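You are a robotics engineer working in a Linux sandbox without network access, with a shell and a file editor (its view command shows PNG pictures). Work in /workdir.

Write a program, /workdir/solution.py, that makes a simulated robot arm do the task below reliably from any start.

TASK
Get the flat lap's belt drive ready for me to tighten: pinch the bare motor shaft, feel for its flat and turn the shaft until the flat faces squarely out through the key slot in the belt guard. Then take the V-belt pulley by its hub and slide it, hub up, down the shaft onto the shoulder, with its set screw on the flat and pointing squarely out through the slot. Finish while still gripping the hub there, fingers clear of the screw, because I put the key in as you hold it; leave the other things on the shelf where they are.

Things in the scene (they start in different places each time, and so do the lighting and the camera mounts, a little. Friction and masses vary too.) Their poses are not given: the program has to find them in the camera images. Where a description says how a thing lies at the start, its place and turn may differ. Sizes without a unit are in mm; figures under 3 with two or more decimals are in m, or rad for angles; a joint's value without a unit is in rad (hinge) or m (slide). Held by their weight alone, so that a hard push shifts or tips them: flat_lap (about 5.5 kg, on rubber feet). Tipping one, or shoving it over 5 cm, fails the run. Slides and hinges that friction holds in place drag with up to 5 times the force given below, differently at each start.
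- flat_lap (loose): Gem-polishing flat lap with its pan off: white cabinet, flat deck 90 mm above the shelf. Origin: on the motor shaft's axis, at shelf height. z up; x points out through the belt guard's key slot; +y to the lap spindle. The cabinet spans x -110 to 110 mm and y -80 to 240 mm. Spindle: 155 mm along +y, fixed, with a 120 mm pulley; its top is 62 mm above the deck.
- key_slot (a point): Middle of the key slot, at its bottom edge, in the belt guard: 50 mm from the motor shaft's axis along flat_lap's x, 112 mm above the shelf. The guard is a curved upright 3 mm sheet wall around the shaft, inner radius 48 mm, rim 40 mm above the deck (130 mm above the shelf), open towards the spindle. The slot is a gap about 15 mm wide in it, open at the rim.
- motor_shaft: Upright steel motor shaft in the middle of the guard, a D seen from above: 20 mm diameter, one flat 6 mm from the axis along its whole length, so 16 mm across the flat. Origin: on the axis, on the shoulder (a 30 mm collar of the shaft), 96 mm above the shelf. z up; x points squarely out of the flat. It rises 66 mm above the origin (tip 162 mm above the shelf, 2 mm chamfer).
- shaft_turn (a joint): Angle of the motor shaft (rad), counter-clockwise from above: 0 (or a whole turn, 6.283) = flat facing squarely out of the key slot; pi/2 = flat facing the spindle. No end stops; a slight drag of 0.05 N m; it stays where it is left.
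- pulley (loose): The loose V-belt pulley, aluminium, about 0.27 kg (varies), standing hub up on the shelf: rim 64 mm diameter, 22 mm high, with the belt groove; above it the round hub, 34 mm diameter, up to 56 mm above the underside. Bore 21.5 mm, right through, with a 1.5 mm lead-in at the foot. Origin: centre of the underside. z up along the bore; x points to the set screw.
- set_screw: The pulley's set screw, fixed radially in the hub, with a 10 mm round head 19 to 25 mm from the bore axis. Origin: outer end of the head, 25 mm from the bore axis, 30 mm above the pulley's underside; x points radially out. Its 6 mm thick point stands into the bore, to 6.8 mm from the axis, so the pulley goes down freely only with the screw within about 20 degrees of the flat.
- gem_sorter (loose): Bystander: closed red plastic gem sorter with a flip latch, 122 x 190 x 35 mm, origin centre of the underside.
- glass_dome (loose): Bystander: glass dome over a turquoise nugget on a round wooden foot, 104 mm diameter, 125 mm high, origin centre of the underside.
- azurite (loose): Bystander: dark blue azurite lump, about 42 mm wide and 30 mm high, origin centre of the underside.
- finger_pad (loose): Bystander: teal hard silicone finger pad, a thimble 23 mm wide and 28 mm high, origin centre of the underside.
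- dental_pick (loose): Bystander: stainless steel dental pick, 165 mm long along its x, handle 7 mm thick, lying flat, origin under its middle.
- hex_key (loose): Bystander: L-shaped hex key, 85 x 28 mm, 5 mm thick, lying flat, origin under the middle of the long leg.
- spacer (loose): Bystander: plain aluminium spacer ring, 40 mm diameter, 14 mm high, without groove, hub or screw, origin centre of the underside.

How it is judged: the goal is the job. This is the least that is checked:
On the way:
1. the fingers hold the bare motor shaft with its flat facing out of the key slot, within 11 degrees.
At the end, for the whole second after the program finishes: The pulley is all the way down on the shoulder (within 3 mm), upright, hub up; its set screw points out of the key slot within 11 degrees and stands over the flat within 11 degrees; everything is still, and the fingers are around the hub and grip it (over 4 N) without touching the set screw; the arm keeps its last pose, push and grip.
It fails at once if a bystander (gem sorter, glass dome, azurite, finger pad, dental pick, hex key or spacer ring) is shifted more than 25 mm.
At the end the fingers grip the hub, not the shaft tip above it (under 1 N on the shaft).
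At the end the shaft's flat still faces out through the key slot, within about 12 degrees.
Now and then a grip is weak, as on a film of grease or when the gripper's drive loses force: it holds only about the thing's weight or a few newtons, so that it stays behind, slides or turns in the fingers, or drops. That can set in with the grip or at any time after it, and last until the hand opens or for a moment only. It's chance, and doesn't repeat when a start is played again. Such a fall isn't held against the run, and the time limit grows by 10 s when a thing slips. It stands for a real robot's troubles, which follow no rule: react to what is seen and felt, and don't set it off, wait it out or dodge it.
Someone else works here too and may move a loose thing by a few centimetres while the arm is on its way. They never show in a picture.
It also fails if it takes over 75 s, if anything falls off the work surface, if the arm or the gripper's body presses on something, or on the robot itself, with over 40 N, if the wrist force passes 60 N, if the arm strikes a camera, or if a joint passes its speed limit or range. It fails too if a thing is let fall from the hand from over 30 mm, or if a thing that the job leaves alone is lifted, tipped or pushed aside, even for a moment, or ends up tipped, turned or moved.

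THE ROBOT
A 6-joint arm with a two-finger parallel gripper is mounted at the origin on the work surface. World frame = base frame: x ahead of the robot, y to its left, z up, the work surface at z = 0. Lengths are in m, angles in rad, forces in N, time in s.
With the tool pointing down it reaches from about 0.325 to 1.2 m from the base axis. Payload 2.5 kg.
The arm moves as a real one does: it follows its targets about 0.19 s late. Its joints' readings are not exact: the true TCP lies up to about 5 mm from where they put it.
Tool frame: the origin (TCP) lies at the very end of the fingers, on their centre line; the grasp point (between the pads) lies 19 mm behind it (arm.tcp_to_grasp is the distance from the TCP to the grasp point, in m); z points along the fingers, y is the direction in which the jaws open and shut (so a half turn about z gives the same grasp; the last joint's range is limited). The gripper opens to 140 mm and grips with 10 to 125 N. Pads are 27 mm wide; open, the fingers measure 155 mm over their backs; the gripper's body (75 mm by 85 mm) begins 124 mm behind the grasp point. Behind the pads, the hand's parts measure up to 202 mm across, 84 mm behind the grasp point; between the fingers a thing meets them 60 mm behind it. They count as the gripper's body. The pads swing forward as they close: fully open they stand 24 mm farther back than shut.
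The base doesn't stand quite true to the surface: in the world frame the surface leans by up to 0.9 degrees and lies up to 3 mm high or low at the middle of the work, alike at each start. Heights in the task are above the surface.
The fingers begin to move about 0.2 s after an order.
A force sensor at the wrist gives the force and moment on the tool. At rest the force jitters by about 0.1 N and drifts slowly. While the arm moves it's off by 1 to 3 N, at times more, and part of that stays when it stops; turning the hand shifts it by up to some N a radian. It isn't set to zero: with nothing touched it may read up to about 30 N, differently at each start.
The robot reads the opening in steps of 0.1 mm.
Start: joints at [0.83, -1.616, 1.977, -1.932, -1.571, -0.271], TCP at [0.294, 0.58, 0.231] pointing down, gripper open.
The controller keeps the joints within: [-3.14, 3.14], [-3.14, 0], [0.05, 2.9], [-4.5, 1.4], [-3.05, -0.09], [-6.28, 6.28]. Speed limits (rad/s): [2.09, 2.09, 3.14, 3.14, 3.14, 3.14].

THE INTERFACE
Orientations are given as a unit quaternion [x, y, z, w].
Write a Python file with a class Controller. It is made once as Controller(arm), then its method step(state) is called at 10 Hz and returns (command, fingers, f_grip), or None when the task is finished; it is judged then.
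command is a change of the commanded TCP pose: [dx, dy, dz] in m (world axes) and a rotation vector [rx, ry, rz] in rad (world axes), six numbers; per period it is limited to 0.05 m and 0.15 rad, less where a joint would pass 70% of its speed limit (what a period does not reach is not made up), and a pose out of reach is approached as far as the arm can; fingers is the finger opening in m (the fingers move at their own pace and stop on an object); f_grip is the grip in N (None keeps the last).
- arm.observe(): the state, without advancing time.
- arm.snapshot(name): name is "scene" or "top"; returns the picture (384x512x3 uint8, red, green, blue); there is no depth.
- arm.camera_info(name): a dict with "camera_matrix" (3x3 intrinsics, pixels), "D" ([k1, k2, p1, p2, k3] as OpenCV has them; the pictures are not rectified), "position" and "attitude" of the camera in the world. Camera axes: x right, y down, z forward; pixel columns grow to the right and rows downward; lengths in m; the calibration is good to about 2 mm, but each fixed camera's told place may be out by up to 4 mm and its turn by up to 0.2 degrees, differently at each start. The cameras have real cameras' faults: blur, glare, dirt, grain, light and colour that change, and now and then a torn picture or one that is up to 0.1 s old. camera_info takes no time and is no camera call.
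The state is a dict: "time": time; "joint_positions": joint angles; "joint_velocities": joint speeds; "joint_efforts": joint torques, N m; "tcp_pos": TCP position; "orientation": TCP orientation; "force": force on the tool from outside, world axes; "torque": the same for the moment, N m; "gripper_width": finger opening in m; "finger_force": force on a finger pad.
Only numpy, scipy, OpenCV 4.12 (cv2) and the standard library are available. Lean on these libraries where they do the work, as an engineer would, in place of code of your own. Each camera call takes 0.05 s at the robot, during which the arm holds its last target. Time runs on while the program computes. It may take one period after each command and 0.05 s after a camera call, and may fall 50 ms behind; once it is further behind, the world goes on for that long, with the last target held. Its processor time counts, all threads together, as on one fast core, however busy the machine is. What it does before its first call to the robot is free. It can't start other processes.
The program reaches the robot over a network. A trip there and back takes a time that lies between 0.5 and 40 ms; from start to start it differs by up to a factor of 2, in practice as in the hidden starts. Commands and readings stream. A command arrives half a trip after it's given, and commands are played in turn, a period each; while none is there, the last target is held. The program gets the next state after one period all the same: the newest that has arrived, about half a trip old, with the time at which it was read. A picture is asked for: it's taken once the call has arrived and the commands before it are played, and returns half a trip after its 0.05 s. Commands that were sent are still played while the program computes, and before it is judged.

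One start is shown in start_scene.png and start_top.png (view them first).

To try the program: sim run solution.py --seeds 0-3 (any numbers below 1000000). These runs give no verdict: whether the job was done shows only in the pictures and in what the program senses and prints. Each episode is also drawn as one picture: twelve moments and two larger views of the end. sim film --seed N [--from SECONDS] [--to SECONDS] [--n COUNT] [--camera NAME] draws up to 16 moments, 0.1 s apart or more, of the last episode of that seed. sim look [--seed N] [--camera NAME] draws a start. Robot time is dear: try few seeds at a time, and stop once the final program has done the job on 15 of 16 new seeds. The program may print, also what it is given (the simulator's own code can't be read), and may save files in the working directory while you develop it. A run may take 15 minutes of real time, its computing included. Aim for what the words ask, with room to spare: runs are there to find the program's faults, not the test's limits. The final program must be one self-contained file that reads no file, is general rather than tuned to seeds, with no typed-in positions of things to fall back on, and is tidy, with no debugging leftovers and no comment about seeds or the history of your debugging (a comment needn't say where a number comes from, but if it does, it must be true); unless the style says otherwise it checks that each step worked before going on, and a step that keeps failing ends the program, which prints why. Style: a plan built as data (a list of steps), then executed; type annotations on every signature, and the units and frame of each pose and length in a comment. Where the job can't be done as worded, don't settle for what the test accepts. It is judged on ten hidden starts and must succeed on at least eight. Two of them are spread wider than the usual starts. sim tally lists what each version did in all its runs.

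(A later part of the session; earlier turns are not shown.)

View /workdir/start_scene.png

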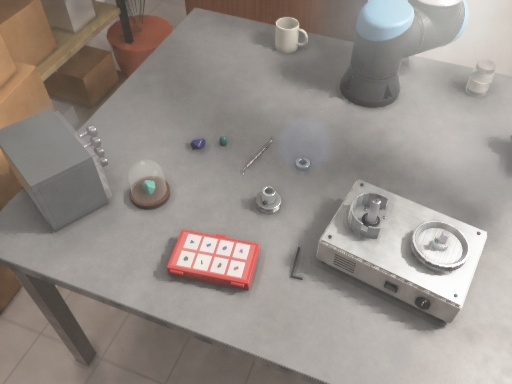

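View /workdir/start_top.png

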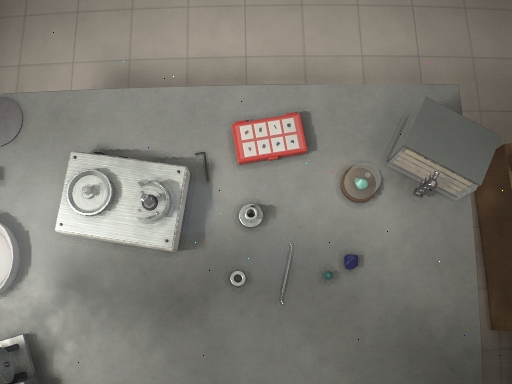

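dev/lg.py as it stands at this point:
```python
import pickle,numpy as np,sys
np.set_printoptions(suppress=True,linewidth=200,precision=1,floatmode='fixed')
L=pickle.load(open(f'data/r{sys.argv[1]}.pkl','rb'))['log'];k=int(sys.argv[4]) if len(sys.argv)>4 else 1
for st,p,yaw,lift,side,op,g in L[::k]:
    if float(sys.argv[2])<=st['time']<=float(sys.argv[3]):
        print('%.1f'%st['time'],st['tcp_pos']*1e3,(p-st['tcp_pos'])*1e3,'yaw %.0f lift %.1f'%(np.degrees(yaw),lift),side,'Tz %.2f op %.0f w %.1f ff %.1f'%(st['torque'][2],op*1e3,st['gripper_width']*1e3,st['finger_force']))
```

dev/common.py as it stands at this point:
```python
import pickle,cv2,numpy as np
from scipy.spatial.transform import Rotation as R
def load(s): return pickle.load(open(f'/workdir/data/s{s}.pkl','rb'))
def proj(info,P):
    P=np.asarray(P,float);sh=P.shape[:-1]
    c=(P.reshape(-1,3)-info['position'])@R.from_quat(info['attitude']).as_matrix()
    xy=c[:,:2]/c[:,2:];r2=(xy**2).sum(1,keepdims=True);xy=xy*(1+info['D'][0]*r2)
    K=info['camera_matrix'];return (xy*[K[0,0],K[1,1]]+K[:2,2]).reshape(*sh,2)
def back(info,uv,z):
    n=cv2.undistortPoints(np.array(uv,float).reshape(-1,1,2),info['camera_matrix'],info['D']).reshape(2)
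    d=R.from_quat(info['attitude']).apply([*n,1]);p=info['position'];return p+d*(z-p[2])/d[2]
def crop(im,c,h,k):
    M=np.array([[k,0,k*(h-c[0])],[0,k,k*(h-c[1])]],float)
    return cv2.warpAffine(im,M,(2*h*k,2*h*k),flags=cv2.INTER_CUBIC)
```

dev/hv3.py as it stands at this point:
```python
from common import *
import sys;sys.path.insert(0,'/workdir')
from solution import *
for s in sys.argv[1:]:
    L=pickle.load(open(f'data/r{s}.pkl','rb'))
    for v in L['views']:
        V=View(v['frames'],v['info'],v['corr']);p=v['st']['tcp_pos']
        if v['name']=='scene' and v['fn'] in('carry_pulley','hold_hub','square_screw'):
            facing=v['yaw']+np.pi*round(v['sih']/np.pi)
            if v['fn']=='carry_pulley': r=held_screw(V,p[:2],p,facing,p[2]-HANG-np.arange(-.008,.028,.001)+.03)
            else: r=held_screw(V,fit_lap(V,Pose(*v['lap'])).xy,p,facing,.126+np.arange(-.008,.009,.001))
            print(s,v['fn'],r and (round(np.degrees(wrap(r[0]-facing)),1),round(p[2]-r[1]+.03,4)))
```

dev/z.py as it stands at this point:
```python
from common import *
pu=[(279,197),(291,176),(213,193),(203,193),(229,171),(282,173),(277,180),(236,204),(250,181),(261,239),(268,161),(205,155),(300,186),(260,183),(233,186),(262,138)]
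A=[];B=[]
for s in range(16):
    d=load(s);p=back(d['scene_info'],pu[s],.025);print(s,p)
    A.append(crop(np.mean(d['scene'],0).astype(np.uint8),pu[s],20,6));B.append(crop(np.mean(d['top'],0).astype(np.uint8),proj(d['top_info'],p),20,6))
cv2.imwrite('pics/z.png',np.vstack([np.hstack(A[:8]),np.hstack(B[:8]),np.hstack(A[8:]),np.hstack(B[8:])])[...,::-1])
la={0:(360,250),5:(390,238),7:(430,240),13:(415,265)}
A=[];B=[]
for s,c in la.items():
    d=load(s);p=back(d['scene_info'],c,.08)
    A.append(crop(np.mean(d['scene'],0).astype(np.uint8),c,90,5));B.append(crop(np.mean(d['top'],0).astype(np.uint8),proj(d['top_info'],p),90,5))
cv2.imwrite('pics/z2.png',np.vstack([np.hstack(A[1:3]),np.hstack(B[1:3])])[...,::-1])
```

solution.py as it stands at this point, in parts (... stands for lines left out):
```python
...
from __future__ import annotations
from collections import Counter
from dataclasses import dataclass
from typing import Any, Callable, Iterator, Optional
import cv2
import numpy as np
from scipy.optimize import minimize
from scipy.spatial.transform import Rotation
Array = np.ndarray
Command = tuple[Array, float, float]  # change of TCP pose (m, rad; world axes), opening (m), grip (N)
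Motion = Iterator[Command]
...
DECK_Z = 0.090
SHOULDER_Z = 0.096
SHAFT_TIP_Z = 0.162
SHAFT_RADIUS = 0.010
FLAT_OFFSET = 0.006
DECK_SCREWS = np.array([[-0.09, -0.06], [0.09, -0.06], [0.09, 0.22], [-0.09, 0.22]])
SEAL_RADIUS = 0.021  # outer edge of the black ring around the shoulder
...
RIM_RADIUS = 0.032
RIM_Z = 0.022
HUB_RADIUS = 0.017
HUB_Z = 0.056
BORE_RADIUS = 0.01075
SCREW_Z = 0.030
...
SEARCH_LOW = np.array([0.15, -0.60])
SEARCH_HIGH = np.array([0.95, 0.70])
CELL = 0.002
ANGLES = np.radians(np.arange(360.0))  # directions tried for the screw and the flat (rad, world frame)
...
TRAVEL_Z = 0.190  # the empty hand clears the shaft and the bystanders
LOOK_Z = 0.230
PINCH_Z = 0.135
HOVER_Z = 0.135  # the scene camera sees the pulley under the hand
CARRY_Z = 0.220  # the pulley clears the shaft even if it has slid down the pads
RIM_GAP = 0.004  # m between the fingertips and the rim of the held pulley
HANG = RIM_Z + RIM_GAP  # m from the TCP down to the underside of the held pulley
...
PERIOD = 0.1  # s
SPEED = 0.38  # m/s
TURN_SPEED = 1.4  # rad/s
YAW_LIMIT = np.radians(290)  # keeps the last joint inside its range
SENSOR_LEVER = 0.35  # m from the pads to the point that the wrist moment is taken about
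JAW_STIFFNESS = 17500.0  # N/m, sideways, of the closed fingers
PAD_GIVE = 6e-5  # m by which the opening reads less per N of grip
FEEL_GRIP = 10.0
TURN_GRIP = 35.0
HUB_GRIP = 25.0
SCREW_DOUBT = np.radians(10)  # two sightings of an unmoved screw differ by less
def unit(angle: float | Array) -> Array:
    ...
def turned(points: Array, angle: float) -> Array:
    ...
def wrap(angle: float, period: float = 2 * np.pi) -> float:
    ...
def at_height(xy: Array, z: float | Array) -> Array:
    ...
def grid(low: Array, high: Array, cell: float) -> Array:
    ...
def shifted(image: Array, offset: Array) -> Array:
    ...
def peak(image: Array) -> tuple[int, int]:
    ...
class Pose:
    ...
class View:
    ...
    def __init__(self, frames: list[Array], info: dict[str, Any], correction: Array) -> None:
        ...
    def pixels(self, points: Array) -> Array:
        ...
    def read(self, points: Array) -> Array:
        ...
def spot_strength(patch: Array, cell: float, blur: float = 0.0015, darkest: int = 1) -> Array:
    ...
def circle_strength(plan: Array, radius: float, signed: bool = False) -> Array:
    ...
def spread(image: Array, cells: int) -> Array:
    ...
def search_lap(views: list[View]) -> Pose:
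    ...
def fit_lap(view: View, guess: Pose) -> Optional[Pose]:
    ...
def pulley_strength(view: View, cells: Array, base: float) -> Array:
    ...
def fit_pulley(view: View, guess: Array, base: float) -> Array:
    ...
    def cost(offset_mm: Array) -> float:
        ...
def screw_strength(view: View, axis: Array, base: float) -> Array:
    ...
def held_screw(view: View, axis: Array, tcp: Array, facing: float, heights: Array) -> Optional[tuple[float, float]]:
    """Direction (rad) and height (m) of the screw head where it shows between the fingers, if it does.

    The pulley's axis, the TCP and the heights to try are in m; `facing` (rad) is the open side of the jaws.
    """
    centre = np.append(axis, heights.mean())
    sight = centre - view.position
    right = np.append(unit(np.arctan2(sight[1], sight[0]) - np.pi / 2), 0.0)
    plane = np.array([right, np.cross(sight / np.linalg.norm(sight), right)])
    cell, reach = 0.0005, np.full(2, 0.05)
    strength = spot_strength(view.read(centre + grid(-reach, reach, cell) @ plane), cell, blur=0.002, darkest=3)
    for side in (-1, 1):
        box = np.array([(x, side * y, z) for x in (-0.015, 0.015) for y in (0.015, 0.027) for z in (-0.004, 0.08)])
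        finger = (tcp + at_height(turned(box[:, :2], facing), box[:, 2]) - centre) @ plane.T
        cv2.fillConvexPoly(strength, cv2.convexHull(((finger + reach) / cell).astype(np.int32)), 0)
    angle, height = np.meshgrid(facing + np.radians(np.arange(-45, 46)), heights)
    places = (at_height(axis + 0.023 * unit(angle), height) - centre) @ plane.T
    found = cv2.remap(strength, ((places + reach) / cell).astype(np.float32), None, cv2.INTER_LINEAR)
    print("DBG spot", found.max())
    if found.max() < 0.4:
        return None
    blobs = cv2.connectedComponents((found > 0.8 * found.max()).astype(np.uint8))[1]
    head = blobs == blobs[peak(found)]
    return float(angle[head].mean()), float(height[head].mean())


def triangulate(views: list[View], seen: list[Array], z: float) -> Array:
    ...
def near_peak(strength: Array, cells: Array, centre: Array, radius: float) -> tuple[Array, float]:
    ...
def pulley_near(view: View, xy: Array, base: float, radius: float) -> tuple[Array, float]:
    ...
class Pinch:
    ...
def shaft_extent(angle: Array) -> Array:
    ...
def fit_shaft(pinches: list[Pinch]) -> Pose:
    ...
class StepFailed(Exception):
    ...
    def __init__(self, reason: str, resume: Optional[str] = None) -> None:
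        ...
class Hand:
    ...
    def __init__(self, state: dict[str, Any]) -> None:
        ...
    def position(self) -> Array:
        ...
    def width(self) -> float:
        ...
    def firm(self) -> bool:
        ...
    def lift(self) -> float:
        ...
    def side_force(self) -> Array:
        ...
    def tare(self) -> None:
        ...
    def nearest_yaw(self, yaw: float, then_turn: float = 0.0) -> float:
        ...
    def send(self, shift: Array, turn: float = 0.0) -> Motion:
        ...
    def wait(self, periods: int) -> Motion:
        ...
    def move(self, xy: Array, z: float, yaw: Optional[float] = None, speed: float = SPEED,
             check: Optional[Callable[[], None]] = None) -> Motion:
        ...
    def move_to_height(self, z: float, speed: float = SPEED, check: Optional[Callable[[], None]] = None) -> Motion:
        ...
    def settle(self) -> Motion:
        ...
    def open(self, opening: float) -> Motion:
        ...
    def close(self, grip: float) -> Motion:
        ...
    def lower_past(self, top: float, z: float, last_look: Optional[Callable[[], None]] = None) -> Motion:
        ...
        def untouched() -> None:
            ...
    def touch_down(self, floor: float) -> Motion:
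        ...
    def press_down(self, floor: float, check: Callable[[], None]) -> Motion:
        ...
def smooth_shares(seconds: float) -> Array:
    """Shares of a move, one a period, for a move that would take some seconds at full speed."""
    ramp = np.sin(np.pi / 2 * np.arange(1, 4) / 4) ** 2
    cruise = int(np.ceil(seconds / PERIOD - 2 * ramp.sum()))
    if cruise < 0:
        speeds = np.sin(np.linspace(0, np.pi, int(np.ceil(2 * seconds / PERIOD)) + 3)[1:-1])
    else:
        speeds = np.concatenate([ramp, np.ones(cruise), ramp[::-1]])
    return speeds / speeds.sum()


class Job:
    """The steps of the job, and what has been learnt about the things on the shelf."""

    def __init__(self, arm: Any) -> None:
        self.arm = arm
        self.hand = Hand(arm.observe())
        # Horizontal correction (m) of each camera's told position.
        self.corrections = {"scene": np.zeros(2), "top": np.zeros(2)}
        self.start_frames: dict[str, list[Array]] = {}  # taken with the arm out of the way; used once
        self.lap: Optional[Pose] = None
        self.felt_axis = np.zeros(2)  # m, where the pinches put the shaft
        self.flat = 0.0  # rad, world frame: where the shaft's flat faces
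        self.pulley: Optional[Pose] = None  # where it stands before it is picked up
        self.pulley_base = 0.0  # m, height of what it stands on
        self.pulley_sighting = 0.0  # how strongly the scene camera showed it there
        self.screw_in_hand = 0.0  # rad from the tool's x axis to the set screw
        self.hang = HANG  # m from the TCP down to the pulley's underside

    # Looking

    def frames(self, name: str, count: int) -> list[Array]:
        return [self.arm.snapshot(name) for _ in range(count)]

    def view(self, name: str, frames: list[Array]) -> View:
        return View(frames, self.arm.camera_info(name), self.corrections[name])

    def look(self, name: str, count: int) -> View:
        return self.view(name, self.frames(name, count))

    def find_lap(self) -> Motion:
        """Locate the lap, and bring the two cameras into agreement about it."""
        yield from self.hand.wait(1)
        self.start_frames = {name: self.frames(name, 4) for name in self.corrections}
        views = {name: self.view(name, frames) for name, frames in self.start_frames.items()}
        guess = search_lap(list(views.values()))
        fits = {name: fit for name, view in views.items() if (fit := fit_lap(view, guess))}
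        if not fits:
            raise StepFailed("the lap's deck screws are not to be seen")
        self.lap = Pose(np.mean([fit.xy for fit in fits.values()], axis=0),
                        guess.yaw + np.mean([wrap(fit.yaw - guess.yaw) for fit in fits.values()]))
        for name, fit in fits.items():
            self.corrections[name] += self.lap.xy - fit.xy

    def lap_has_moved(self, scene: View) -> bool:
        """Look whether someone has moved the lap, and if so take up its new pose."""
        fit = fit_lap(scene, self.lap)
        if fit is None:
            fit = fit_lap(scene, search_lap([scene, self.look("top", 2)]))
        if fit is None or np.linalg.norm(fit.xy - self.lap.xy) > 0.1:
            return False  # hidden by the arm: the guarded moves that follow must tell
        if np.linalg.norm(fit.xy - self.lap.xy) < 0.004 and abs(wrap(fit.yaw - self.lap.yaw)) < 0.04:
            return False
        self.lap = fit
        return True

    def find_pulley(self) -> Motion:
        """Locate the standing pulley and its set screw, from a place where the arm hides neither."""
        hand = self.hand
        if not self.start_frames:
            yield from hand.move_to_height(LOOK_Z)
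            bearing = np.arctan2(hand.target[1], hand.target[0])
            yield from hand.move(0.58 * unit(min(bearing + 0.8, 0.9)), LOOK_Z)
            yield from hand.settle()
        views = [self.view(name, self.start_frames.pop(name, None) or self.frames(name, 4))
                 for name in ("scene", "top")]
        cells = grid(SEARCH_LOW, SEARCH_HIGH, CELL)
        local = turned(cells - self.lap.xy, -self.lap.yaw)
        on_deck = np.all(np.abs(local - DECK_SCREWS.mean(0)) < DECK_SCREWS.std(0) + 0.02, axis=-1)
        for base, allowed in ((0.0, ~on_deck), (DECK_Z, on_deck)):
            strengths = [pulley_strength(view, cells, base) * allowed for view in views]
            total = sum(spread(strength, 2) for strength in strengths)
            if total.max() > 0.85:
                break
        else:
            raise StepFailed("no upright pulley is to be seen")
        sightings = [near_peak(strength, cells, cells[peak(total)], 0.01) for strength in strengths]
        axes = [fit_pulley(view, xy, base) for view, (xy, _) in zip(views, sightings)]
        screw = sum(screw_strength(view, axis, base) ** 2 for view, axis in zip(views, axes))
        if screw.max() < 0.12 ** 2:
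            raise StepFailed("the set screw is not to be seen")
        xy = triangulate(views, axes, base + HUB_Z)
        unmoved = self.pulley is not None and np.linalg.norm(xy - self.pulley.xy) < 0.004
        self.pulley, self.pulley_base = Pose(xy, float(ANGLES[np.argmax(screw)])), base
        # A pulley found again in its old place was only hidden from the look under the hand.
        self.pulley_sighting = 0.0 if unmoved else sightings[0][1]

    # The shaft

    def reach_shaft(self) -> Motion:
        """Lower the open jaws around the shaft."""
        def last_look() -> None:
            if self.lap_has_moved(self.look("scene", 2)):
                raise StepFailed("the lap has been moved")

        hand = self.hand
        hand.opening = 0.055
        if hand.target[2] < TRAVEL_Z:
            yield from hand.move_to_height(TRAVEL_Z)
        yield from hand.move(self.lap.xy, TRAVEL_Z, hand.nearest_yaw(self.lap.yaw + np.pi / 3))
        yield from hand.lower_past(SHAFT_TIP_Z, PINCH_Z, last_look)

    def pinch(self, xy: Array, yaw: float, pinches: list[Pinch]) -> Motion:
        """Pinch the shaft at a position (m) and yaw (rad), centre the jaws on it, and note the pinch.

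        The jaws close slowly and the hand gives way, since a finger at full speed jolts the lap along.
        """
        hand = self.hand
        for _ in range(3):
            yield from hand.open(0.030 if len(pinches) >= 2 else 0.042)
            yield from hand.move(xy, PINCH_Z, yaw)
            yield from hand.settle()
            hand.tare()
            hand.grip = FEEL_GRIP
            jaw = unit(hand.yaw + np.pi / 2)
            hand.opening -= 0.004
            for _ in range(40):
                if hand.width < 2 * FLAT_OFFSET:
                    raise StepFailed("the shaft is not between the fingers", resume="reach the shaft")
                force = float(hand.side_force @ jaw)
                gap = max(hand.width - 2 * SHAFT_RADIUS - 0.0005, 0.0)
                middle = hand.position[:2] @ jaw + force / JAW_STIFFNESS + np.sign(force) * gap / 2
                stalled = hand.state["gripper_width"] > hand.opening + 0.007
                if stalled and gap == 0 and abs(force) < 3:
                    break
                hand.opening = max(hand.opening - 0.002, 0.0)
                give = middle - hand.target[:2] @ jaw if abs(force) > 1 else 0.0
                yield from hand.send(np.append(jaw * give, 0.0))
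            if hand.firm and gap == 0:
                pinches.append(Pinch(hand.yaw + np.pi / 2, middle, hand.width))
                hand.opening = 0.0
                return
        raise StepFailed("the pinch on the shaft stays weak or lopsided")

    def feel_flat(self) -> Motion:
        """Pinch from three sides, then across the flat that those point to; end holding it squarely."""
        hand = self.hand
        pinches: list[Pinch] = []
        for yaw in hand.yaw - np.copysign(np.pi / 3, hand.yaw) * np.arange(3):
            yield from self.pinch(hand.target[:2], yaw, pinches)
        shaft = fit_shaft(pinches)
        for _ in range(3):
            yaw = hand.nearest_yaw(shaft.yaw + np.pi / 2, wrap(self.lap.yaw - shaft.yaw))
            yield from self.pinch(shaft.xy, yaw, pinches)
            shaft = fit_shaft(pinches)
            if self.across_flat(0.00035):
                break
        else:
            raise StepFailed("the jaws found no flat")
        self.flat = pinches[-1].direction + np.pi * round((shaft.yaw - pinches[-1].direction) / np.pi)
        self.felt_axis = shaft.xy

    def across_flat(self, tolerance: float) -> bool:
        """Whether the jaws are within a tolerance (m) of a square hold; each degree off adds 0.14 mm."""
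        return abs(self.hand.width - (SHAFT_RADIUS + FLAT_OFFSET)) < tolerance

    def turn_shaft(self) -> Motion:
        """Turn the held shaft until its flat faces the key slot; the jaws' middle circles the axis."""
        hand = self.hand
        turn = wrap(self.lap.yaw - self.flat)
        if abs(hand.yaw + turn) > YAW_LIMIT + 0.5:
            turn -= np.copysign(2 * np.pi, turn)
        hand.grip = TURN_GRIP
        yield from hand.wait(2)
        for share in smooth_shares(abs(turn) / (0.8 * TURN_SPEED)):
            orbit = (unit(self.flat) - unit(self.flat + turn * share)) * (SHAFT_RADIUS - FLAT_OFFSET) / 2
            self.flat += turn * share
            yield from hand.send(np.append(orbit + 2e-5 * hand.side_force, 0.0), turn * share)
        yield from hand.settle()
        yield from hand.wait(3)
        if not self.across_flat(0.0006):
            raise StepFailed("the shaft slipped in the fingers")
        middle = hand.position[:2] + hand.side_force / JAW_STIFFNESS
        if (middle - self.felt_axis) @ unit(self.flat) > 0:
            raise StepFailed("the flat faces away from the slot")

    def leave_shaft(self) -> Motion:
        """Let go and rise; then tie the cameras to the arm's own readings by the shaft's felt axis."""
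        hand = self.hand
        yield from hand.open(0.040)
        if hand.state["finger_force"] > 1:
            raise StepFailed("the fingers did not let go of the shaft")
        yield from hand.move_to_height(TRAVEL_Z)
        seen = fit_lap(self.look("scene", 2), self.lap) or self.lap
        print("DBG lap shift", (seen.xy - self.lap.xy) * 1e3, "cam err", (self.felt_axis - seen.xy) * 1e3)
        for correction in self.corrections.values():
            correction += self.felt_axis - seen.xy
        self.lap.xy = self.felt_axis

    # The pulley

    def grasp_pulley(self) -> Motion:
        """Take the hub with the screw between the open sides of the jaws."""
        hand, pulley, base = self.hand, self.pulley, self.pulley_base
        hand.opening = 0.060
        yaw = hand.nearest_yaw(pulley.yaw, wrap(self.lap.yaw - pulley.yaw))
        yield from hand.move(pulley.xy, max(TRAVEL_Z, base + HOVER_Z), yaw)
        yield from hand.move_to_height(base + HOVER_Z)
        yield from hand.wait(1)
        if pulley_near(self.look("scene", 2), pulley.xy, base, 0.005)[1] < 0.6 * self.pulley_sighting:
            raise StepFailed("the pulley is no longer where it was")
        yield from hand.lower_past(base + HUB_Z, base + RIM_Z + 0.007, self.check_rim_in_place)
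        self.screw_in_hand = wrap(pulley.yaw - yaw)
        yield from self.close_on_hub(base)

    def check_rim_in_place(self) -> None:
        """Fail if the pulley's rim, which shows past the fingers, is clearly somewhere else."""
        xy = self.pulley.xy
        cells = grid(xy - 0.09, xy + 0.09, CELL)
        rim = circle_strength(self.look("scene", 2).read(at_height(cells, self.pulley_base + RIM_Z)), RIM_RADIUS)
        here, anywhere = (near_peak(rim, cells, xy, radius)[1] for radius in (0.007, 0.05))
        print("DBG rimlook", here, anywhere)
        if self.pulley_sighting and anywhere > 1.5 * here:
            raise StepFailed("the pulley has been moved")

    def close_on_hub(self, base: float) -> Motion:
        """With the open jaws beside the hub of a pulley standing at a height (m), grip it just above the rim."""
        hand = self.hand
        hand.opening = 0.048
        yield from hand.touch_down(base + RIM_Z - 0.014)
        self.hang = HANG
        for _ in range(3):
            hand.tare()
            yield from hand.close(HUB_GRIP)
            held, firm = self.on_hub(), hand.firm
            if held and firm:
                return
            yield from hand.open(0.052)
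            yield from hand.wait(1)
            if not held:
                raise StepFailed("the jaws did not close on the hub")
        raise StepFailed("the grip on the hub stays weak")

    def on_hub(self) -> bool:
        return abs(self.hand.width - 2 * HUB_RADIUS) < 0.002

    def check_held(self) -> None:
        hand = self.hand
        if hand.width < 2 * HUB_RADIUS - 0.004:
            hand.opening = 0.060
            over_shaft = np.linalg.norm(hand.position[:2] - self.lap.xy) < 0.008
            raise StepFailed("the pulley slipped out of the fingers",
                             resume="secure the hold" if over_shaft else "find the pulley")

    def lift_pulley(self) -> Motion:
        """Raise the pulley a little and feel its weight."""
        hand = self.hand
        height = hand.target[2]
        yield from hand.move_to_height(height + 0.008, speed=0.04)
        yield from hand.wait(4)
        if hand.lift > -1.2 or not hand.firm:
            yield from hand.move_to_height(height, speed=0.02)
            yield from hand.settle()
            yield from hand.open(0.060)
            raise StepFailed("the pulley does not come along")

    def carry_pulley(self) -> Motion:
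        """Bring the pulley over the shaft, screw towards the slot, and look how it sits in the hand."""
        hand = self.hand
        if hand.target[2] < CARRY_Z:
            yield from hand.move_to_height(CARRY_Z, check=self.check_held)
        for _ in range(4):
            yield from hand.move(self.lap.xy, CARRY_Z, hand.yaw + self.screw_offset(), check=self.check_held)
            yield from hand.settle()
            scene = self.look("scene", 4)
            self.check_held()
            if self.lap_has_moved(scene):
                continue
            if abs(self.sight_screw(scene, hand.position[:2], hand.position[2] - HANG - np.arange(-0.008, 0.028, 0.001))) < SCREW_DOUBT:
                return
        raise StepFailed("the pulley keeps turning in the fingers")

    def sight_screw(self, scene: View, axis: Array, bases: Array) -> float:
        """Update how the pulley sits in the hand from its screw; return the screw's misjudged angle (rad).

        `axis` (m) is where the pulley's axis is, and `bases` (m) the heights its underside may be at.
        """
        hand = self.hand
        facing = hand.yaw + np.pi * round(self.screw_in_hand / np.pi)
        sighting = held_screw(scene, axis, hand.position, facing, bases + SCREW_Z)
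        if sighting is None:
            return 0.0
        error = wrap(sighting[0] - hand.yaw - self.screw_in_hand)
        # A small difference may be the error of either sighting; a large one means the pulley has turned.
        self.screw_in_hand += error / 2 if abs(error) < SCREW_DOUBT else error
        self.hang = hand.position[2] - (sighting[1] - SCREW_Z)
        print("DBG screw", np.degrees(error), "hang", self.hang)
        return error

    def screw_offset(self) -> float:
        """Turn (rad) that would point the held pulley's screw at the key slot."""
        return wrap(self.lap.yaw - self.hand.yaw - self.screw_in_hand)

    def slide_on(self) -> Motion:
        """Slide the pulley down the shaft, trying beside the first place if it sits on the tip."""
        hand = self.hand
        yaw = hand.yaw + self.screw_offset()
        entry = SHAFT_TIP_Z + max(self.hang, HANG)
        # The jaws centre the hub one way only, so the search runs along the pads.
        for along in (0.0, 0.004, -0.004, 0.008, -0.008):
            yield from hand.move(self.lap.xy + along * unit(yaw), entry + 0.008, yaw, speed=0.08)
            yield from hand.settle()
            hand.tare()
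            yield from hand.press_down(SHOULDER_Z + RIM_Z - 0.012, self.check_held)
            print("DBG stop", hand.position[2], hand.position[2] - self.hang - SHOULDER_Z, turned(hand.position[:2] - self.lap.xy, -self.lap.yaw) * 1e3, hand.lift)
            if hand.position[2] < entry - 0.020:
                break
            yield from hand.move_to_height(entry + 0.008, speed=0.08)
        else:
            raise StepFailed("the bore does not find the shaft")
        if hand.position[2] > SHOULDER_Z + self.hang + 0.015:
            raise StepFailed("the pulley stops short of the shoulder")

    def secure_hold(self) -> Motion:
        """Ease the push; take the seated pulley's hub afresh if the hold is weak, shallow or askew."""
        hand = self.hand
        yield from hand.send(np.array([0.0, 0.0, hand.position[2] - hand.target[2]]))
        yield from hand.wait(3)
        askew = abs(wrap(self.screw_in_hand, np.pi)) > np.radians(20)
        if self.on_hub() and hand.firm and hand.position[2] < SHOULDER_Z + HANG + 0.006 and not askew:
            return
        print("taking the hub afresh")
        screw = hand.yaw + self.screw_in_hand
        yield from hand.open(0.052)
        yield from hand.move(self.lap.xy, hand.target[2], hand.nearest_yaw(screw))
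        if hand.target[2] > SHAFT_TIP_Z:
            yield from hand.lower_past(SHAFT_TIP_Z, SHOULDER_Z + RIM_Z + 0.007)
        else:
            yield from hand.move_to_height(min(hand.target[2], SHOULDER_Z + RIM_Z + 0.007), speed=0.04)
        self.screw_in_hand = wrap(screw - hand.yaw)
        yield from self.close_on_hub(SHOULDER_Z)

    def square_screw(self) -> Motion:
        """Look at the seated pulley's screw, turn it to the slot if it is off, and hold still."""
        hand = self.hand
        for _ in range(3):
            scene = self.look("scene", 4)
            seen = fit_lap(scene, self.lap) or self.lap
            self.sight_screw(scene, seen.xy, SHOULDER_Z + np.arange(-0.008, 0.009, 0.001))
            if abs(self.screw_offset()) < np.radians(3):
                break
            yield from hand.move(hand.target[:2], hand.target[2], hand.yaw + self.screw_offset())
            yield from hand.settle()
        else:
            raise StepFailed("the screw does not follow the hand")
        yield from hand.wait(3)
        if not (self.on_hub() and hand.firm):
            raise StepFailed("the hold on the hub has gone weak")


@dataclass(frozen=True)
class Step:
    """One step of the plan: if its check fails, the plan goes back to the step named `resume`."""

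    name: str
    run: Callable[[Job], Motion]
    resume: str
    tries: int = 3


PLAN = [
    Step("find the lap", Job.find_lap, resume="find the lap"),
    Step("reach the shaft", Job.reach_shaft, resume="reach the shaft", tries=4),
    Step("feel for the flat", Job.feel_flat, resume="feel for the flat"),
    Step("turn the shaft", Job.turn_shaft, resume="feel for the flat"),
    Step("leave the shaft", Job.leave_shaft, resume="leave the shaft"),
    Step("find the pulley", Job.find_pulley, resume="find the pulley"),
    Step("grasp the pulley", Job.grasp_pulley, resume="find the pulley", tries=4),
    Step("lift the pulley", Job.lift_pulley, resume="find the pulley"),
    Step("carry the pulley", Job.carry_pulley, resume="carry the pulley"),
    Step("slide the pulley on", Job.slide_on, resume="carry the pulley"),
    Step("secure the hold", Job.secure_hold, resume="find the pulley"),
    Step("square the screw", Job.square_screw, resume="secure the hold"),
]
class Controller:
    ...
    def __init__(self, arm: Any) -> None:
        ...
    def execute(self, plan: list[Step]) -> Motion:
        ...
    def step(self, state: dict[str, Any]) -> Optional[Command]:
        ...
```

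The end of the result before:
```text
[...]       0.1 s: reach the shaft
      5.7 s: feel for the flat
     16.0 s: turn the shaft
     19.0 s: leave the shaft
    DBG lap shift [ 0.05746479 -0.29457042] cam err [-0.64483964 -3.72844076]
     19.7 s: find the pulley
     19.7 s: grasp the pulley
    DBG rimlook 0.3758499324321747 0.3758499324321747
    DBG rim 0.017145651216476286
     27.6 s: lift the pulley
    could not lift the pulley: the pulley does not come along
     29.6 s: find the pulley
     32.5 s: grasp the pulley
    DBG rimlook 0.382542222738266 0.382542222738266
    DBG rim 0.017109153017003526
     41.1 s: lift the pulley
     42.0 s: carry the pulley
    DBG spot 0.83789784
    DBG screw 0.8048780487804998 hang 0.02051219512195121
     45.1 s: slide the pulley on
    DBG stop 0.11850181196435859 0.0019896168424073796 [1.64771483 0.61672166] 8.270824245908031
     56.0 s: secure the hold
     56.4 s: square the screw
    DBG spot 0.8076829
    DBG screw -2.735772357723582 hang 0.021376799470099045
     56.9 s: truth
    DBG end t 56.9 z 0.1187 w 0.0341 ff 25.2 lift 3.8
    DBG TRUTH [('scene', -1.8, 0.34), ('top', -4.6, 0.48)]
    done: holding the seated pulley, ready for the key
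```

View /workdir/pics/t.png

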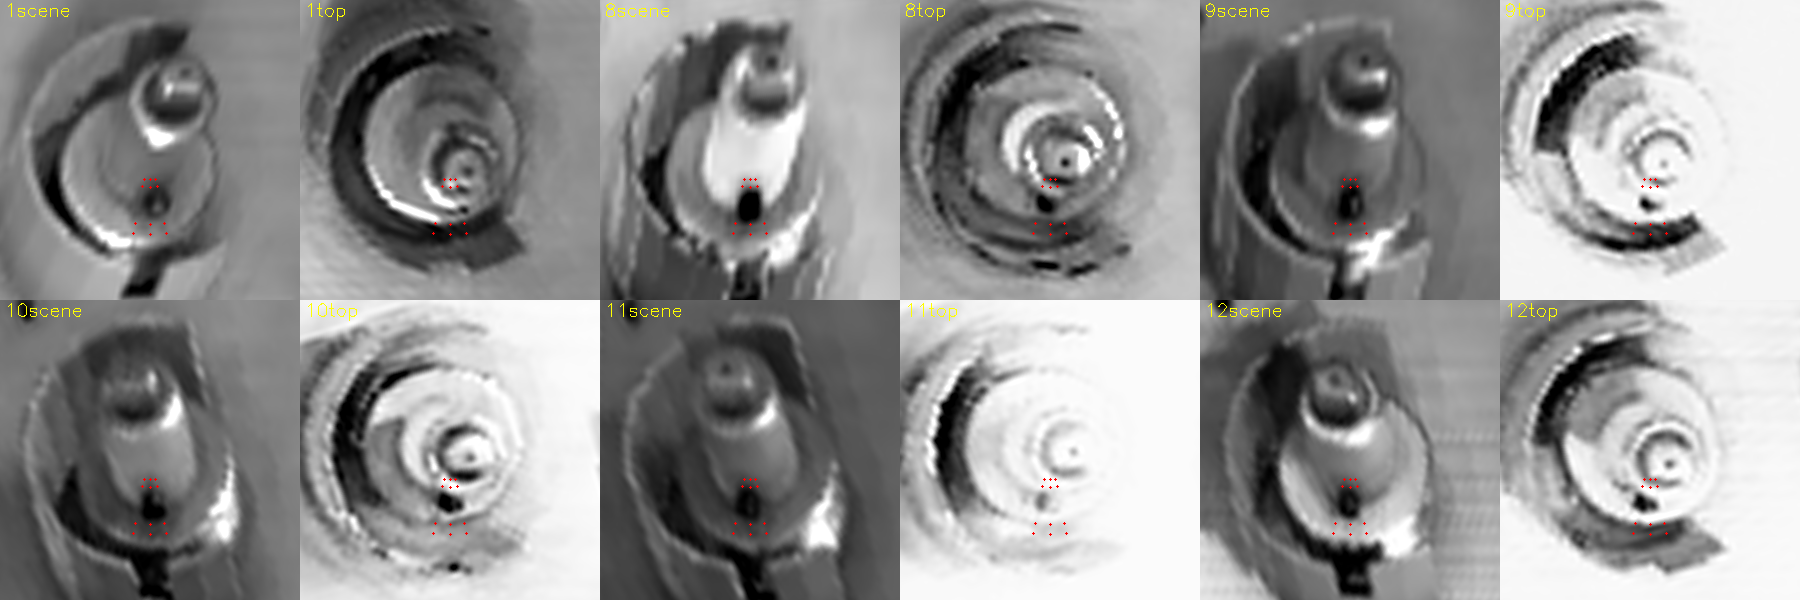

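```bash
cd /workdir; python3 dev/lg.py 12 27 29.7; cat > dev/lo.py <<'E'
from common import *
import sys;sys.path.insert(0,'/workdir')
from solution import *
rows=[]
for s in sys.argv[1:]:
    L=pickle.load(open(f'data/r{s}.pkl','rb'))
    hv=[v for v in L['views'] if v['fn']=='grasp_pulley'][0];lo=[v for v in L['views'] if v['fn']=='check_rim_in_place'][0]
    H,W=[View(v['frames'],v['info'],v['corr']) for v in(hv,lo)];p=lo['st']['tcp_pos']
    rows.append(crop(np.mean(lo['frames'],0).astype(np.uint8),W.pixels(np.array([*p[:2],.04])),30,5))
    cells=grid(p[:2]-.1,p[:2]+.1,CELL);st=pulley_strength(W,cells,0);d=np.linalg.norm(cells-p[:2],axis=-1)
    g=grid(np.full(2,-.06),np.full(2,.04),.002);pts=at_height(p[:2]+g,RIM_Z)
    def ncc(sh):
        a,b=H.read(pts+[*sh,0]),W.read(pts)
        a,b=[np.dstack(cv2.spatialGradient(np.clip(x,0,255).astype(np.uint8))).astype(float) for x in(a,b)]
        a,b=[x/(np.linalg.norm(x,axis=-1,keepdims=True)+30) for x in(a,b)]
        m=np.linalg.norm(g-sh*-1,axis=-1)<.04
        return (a*b)[m].sum()/(a*a)[m].sum()
    print(s,round(p[2],3),'strength here %.2f elsewhere %.2f'%(st[d<.006].max(),st[(d>.012)&(d<.05)].max()),'hover %.2f'%pulley_near(H,p[:2],0,.005)[1],'ncc %.2f'%ncc(np.zeros(2)),'shifted %.2f'%max(ncc(r*unit(a)) for a in np.arange(12)*.52 for r in(.01,.02,.03)))
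while len(rows)%5:rows.append(rows[0]*0)
cv2.imwrite('pics/z.png',np.vstack([np.hstack(rows[i:i+5]) for i in range(0,len(rows),5)])[...,::-1])
E
python3 dev/lo.py 1 4 6 7 8 9 10 11 12; sed -i 's/axis + 0.023 \* unit/axis + 0.0215 * unit/' solution.py; python3 dev/hv3.py 1 8 9 10 11 12 | grep square
```

View /workdir/pics/z.png

```text
27.1 [491.9 -78.1  20.7] [-0.1  0.0  0.4] yaw 100 lift 0.2 [ 0.1 -0.0] Tz -0.34 op 48 w 48.0 ff 0.0
27.1 [491.9 -78.1  21.0] [-0.0  0.0  0.1] yaw 100 lift 0.0 [-0.0  0.0] Tz -0.35 op 0 w 48.0 ff 0.0
27.2 [491.9 -78.1  21.1] [-0.0  0.0  0.0] yaw 100 lift -0.2 [-0.0 -0.0] Tz -0.35 op 0 w 48.0 ff 0.0
27.4 [491.9 -78.1  21.1] [-0.0  0.0  0.0] yaw 100 lift -0.2 [-0.0 -0.0] Tz -0.34 op 0 w 48.0 ff 0.0
27.4 [492.1 -78.2  21.3] [-0.2  0.1 -0.2] yaw 100 lift -0.0 [ 2.8 -0.6] Tz -0.34 op 0 w 32.6 ff 24.9
27.6 [492.1 -78.2  21.3] [-0.2  0.1  0.9] yaw 100 lift 2.2 [ 0.1 -0.2] Tz -0.35 op 0 w 32.6 ff 25.3
27.6 [492.1 -78.2  21.3] [-0.2  0.1  2.7] yaw 100 lift 0.6 [ 1.0 -0.1] Tz -0.34 op 0 w 32.6 ff 25.1
27.8 [491.8 -78.0  21.6] [ 0.0 -0.0  4.6] yaw 100 lift -0.9 [0.5 0.1] Tz -0.34 op 0 w 33.4 ff 8.3
27.9 [491.8 -78.0  22.7] [ 0.0 -0.0  5.4] yaw 100 lift -0.7 [0.4 0.0] Tz -0.35 op 0 w 33.4 ff 7.0
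27.9 [491.8 -78.0  24.4] [ 0.0 -0.0  4.8] yaw 100 lift -0.6 [0.2 0.0] Tz -0.34 op 0 w 33.4 ff 6.7
28.1 [491.8 -78.0  26.2] [ 0.0 -0.0  2.9] yaw 100 lift -0.6 [-0.0  0.1] Tz -0.32 op 0 w 33.4 ff 6.4
28.1 [491.8 -78.1  27.8] [ 0.0 -0.0  1.4] yaw 100 lift -0.4 [-0.2 -0.0] Tz -0.33 op 0 w 33.4 ff 6.2
28.2 [491.8 -78.1  28.6] [ 0.0 -0.0  0.5] yaw 100 lift -0.1 [-0.2 -0.1] Tz -0.33 op 0 w 33.4 ff 6.1
28.4 [491.8 -78.1  29.0] [ 0.0 -0.0  0.2] yaw 100 lift -0.2 [-0.0 -0.1] Tz -0.33 op 0 w 33.4 ff 6.1
28.4 [491.8 -78.1  29.1] [ 0.0 -0.0 -0.2] yaw 100 lift -0.1 [ 0.0 -0.0] Tz -0.34 op 0 w 33.4 ff 6.5
28.6 [491.8 -78.1  29.1] [ 0.0 -0.0 -1.2] yaw 100 lift -0.1 [ 0.0 -0.0] Tz -0.33 op 0 w 33.4 ff 6.9
28.6 [491.9 -78.1  29.0] [ 0.0  0.0 -2.9] yaw 100 lift 0.9 [-0.4  0.0] Tz -0.33 op 0 w 33.4 ff 7.0
28.8 [491.9 -78.1  28.5] [-0.0  0.0 -4.4] yaw 100 lift 1.0 [-0.4 -0.0] Tz -0.33 op 0 w 33.4 ff 7.1
28.9 [491.9 -78.1  27.4] [-0.0  0.0 -5.0] yaw 100 lift 1.5 [-0.4 -0.1] Tz -0.34 op 0 w 33.4 ff 7.2
28.9 [491.9 -78.1  25.9] [-0.0  0.0 -4.4] yaw 100 lift 1.0 [-0.3 -0.0] Tz -0.34 op 0 w 33.4 ff 7.5
29.1 [491.9 -78.1  24.1] [-0.0  0.0 -3.0] yaw 100 lift 1.4 [-0.1  0.0] Tz -0.34 op 0 w 33.4 ff 7.8
29.1 [491.9 -78.1  22.7] [-0.0  0.0 -1.6] yaw 100 lift 1.3 [0.0 0.0] Tz -0.34 op 0 w 33.4 ff 8.1
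29.2 [491.9 -78.1  21.8] [-0.0  0.0 -0.7] yaw 100 lift 1.0 [0.1 0.1] Tz -0.34 op 0 w 33.4 ff 8.2
29.4 [491.9 -78.1  21.4] [-0.0  0.0 -0.3] yaw 100 lift 1.1 [0.1 0.0] Tz -0.34 op 60 w 33.5 ff 7.0
29.4 [491.9 -78.1  21.3] [-0.1  0.0 -0.1] yaw 100 lift 1.1 [0.1 0.0] Tz -0.35 op 60 w 33.5 ff 7.0
29.6 [491.9 -78.1  21.2] [-0.1  0.0 -0.1] yaw 100 lift 1.0 [0.1 0.0] Tz -0.34 op 60 w 33.5 ff 7.0
29.6 [491.9 -78.1  21.2] [0.0 0.0 5.1] yaw 100 lift 0.3 [-0.0 -0.0] Tz -0.34 op 60 w 53.7 ff 0.0
1 0.065 strength here 0.36 elsewhere 0.26 hover 0.37 ncc 0.98 shifted 0.15
4 0.065 strength here 0.20 elsewhere 0.35 hover 0.42 ncc 0.72 shifted 0.30
6 0.065 strength here 0.43 elsewhere 0.26 hover 0.43 ncc 0.90 shifted 0.25
7 0.065 strength here 0.53 elsewhere 0.28 hover 0.59 ncc 0.91 shifted 0.14
8 0.065 strength here 0.47 elsewhere 0.22 hover 0.45 ncc 0.95 shifted 0.28
9 0.065 strength here 0.49 elsewhere 0.37 hover 0.65 ncc 0.75 shifted 0.29
10 0.065 strength here 0.47 elsewhere 0.30 hover 0.45 ncc 0.89 shifted 0.18
11 0.065 strength here 0.43 elsewhere 0.23 hover 0.46 ncc 0.98 shifted 0.19
12 0.065 strength here 0.21 elsewhere 0.34 hover 0.53 ncc 0.58 shifted 0.15
1 square_screw (np.float64(-8.1), np.float64(0.0209))
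8 square_screw (np.float64(1.8), np.float64(0.0256))
9 square_screw (np.float64(-3.3), np.float64(0.0235))
10 square_screw (np.float64(7.6), np.float64(0.0254))
11 square_screw (np.float64(-7.5), np.float64(0.0253))
12 square_screw (np.float64(-3.5), np.float64(0.0234))
```

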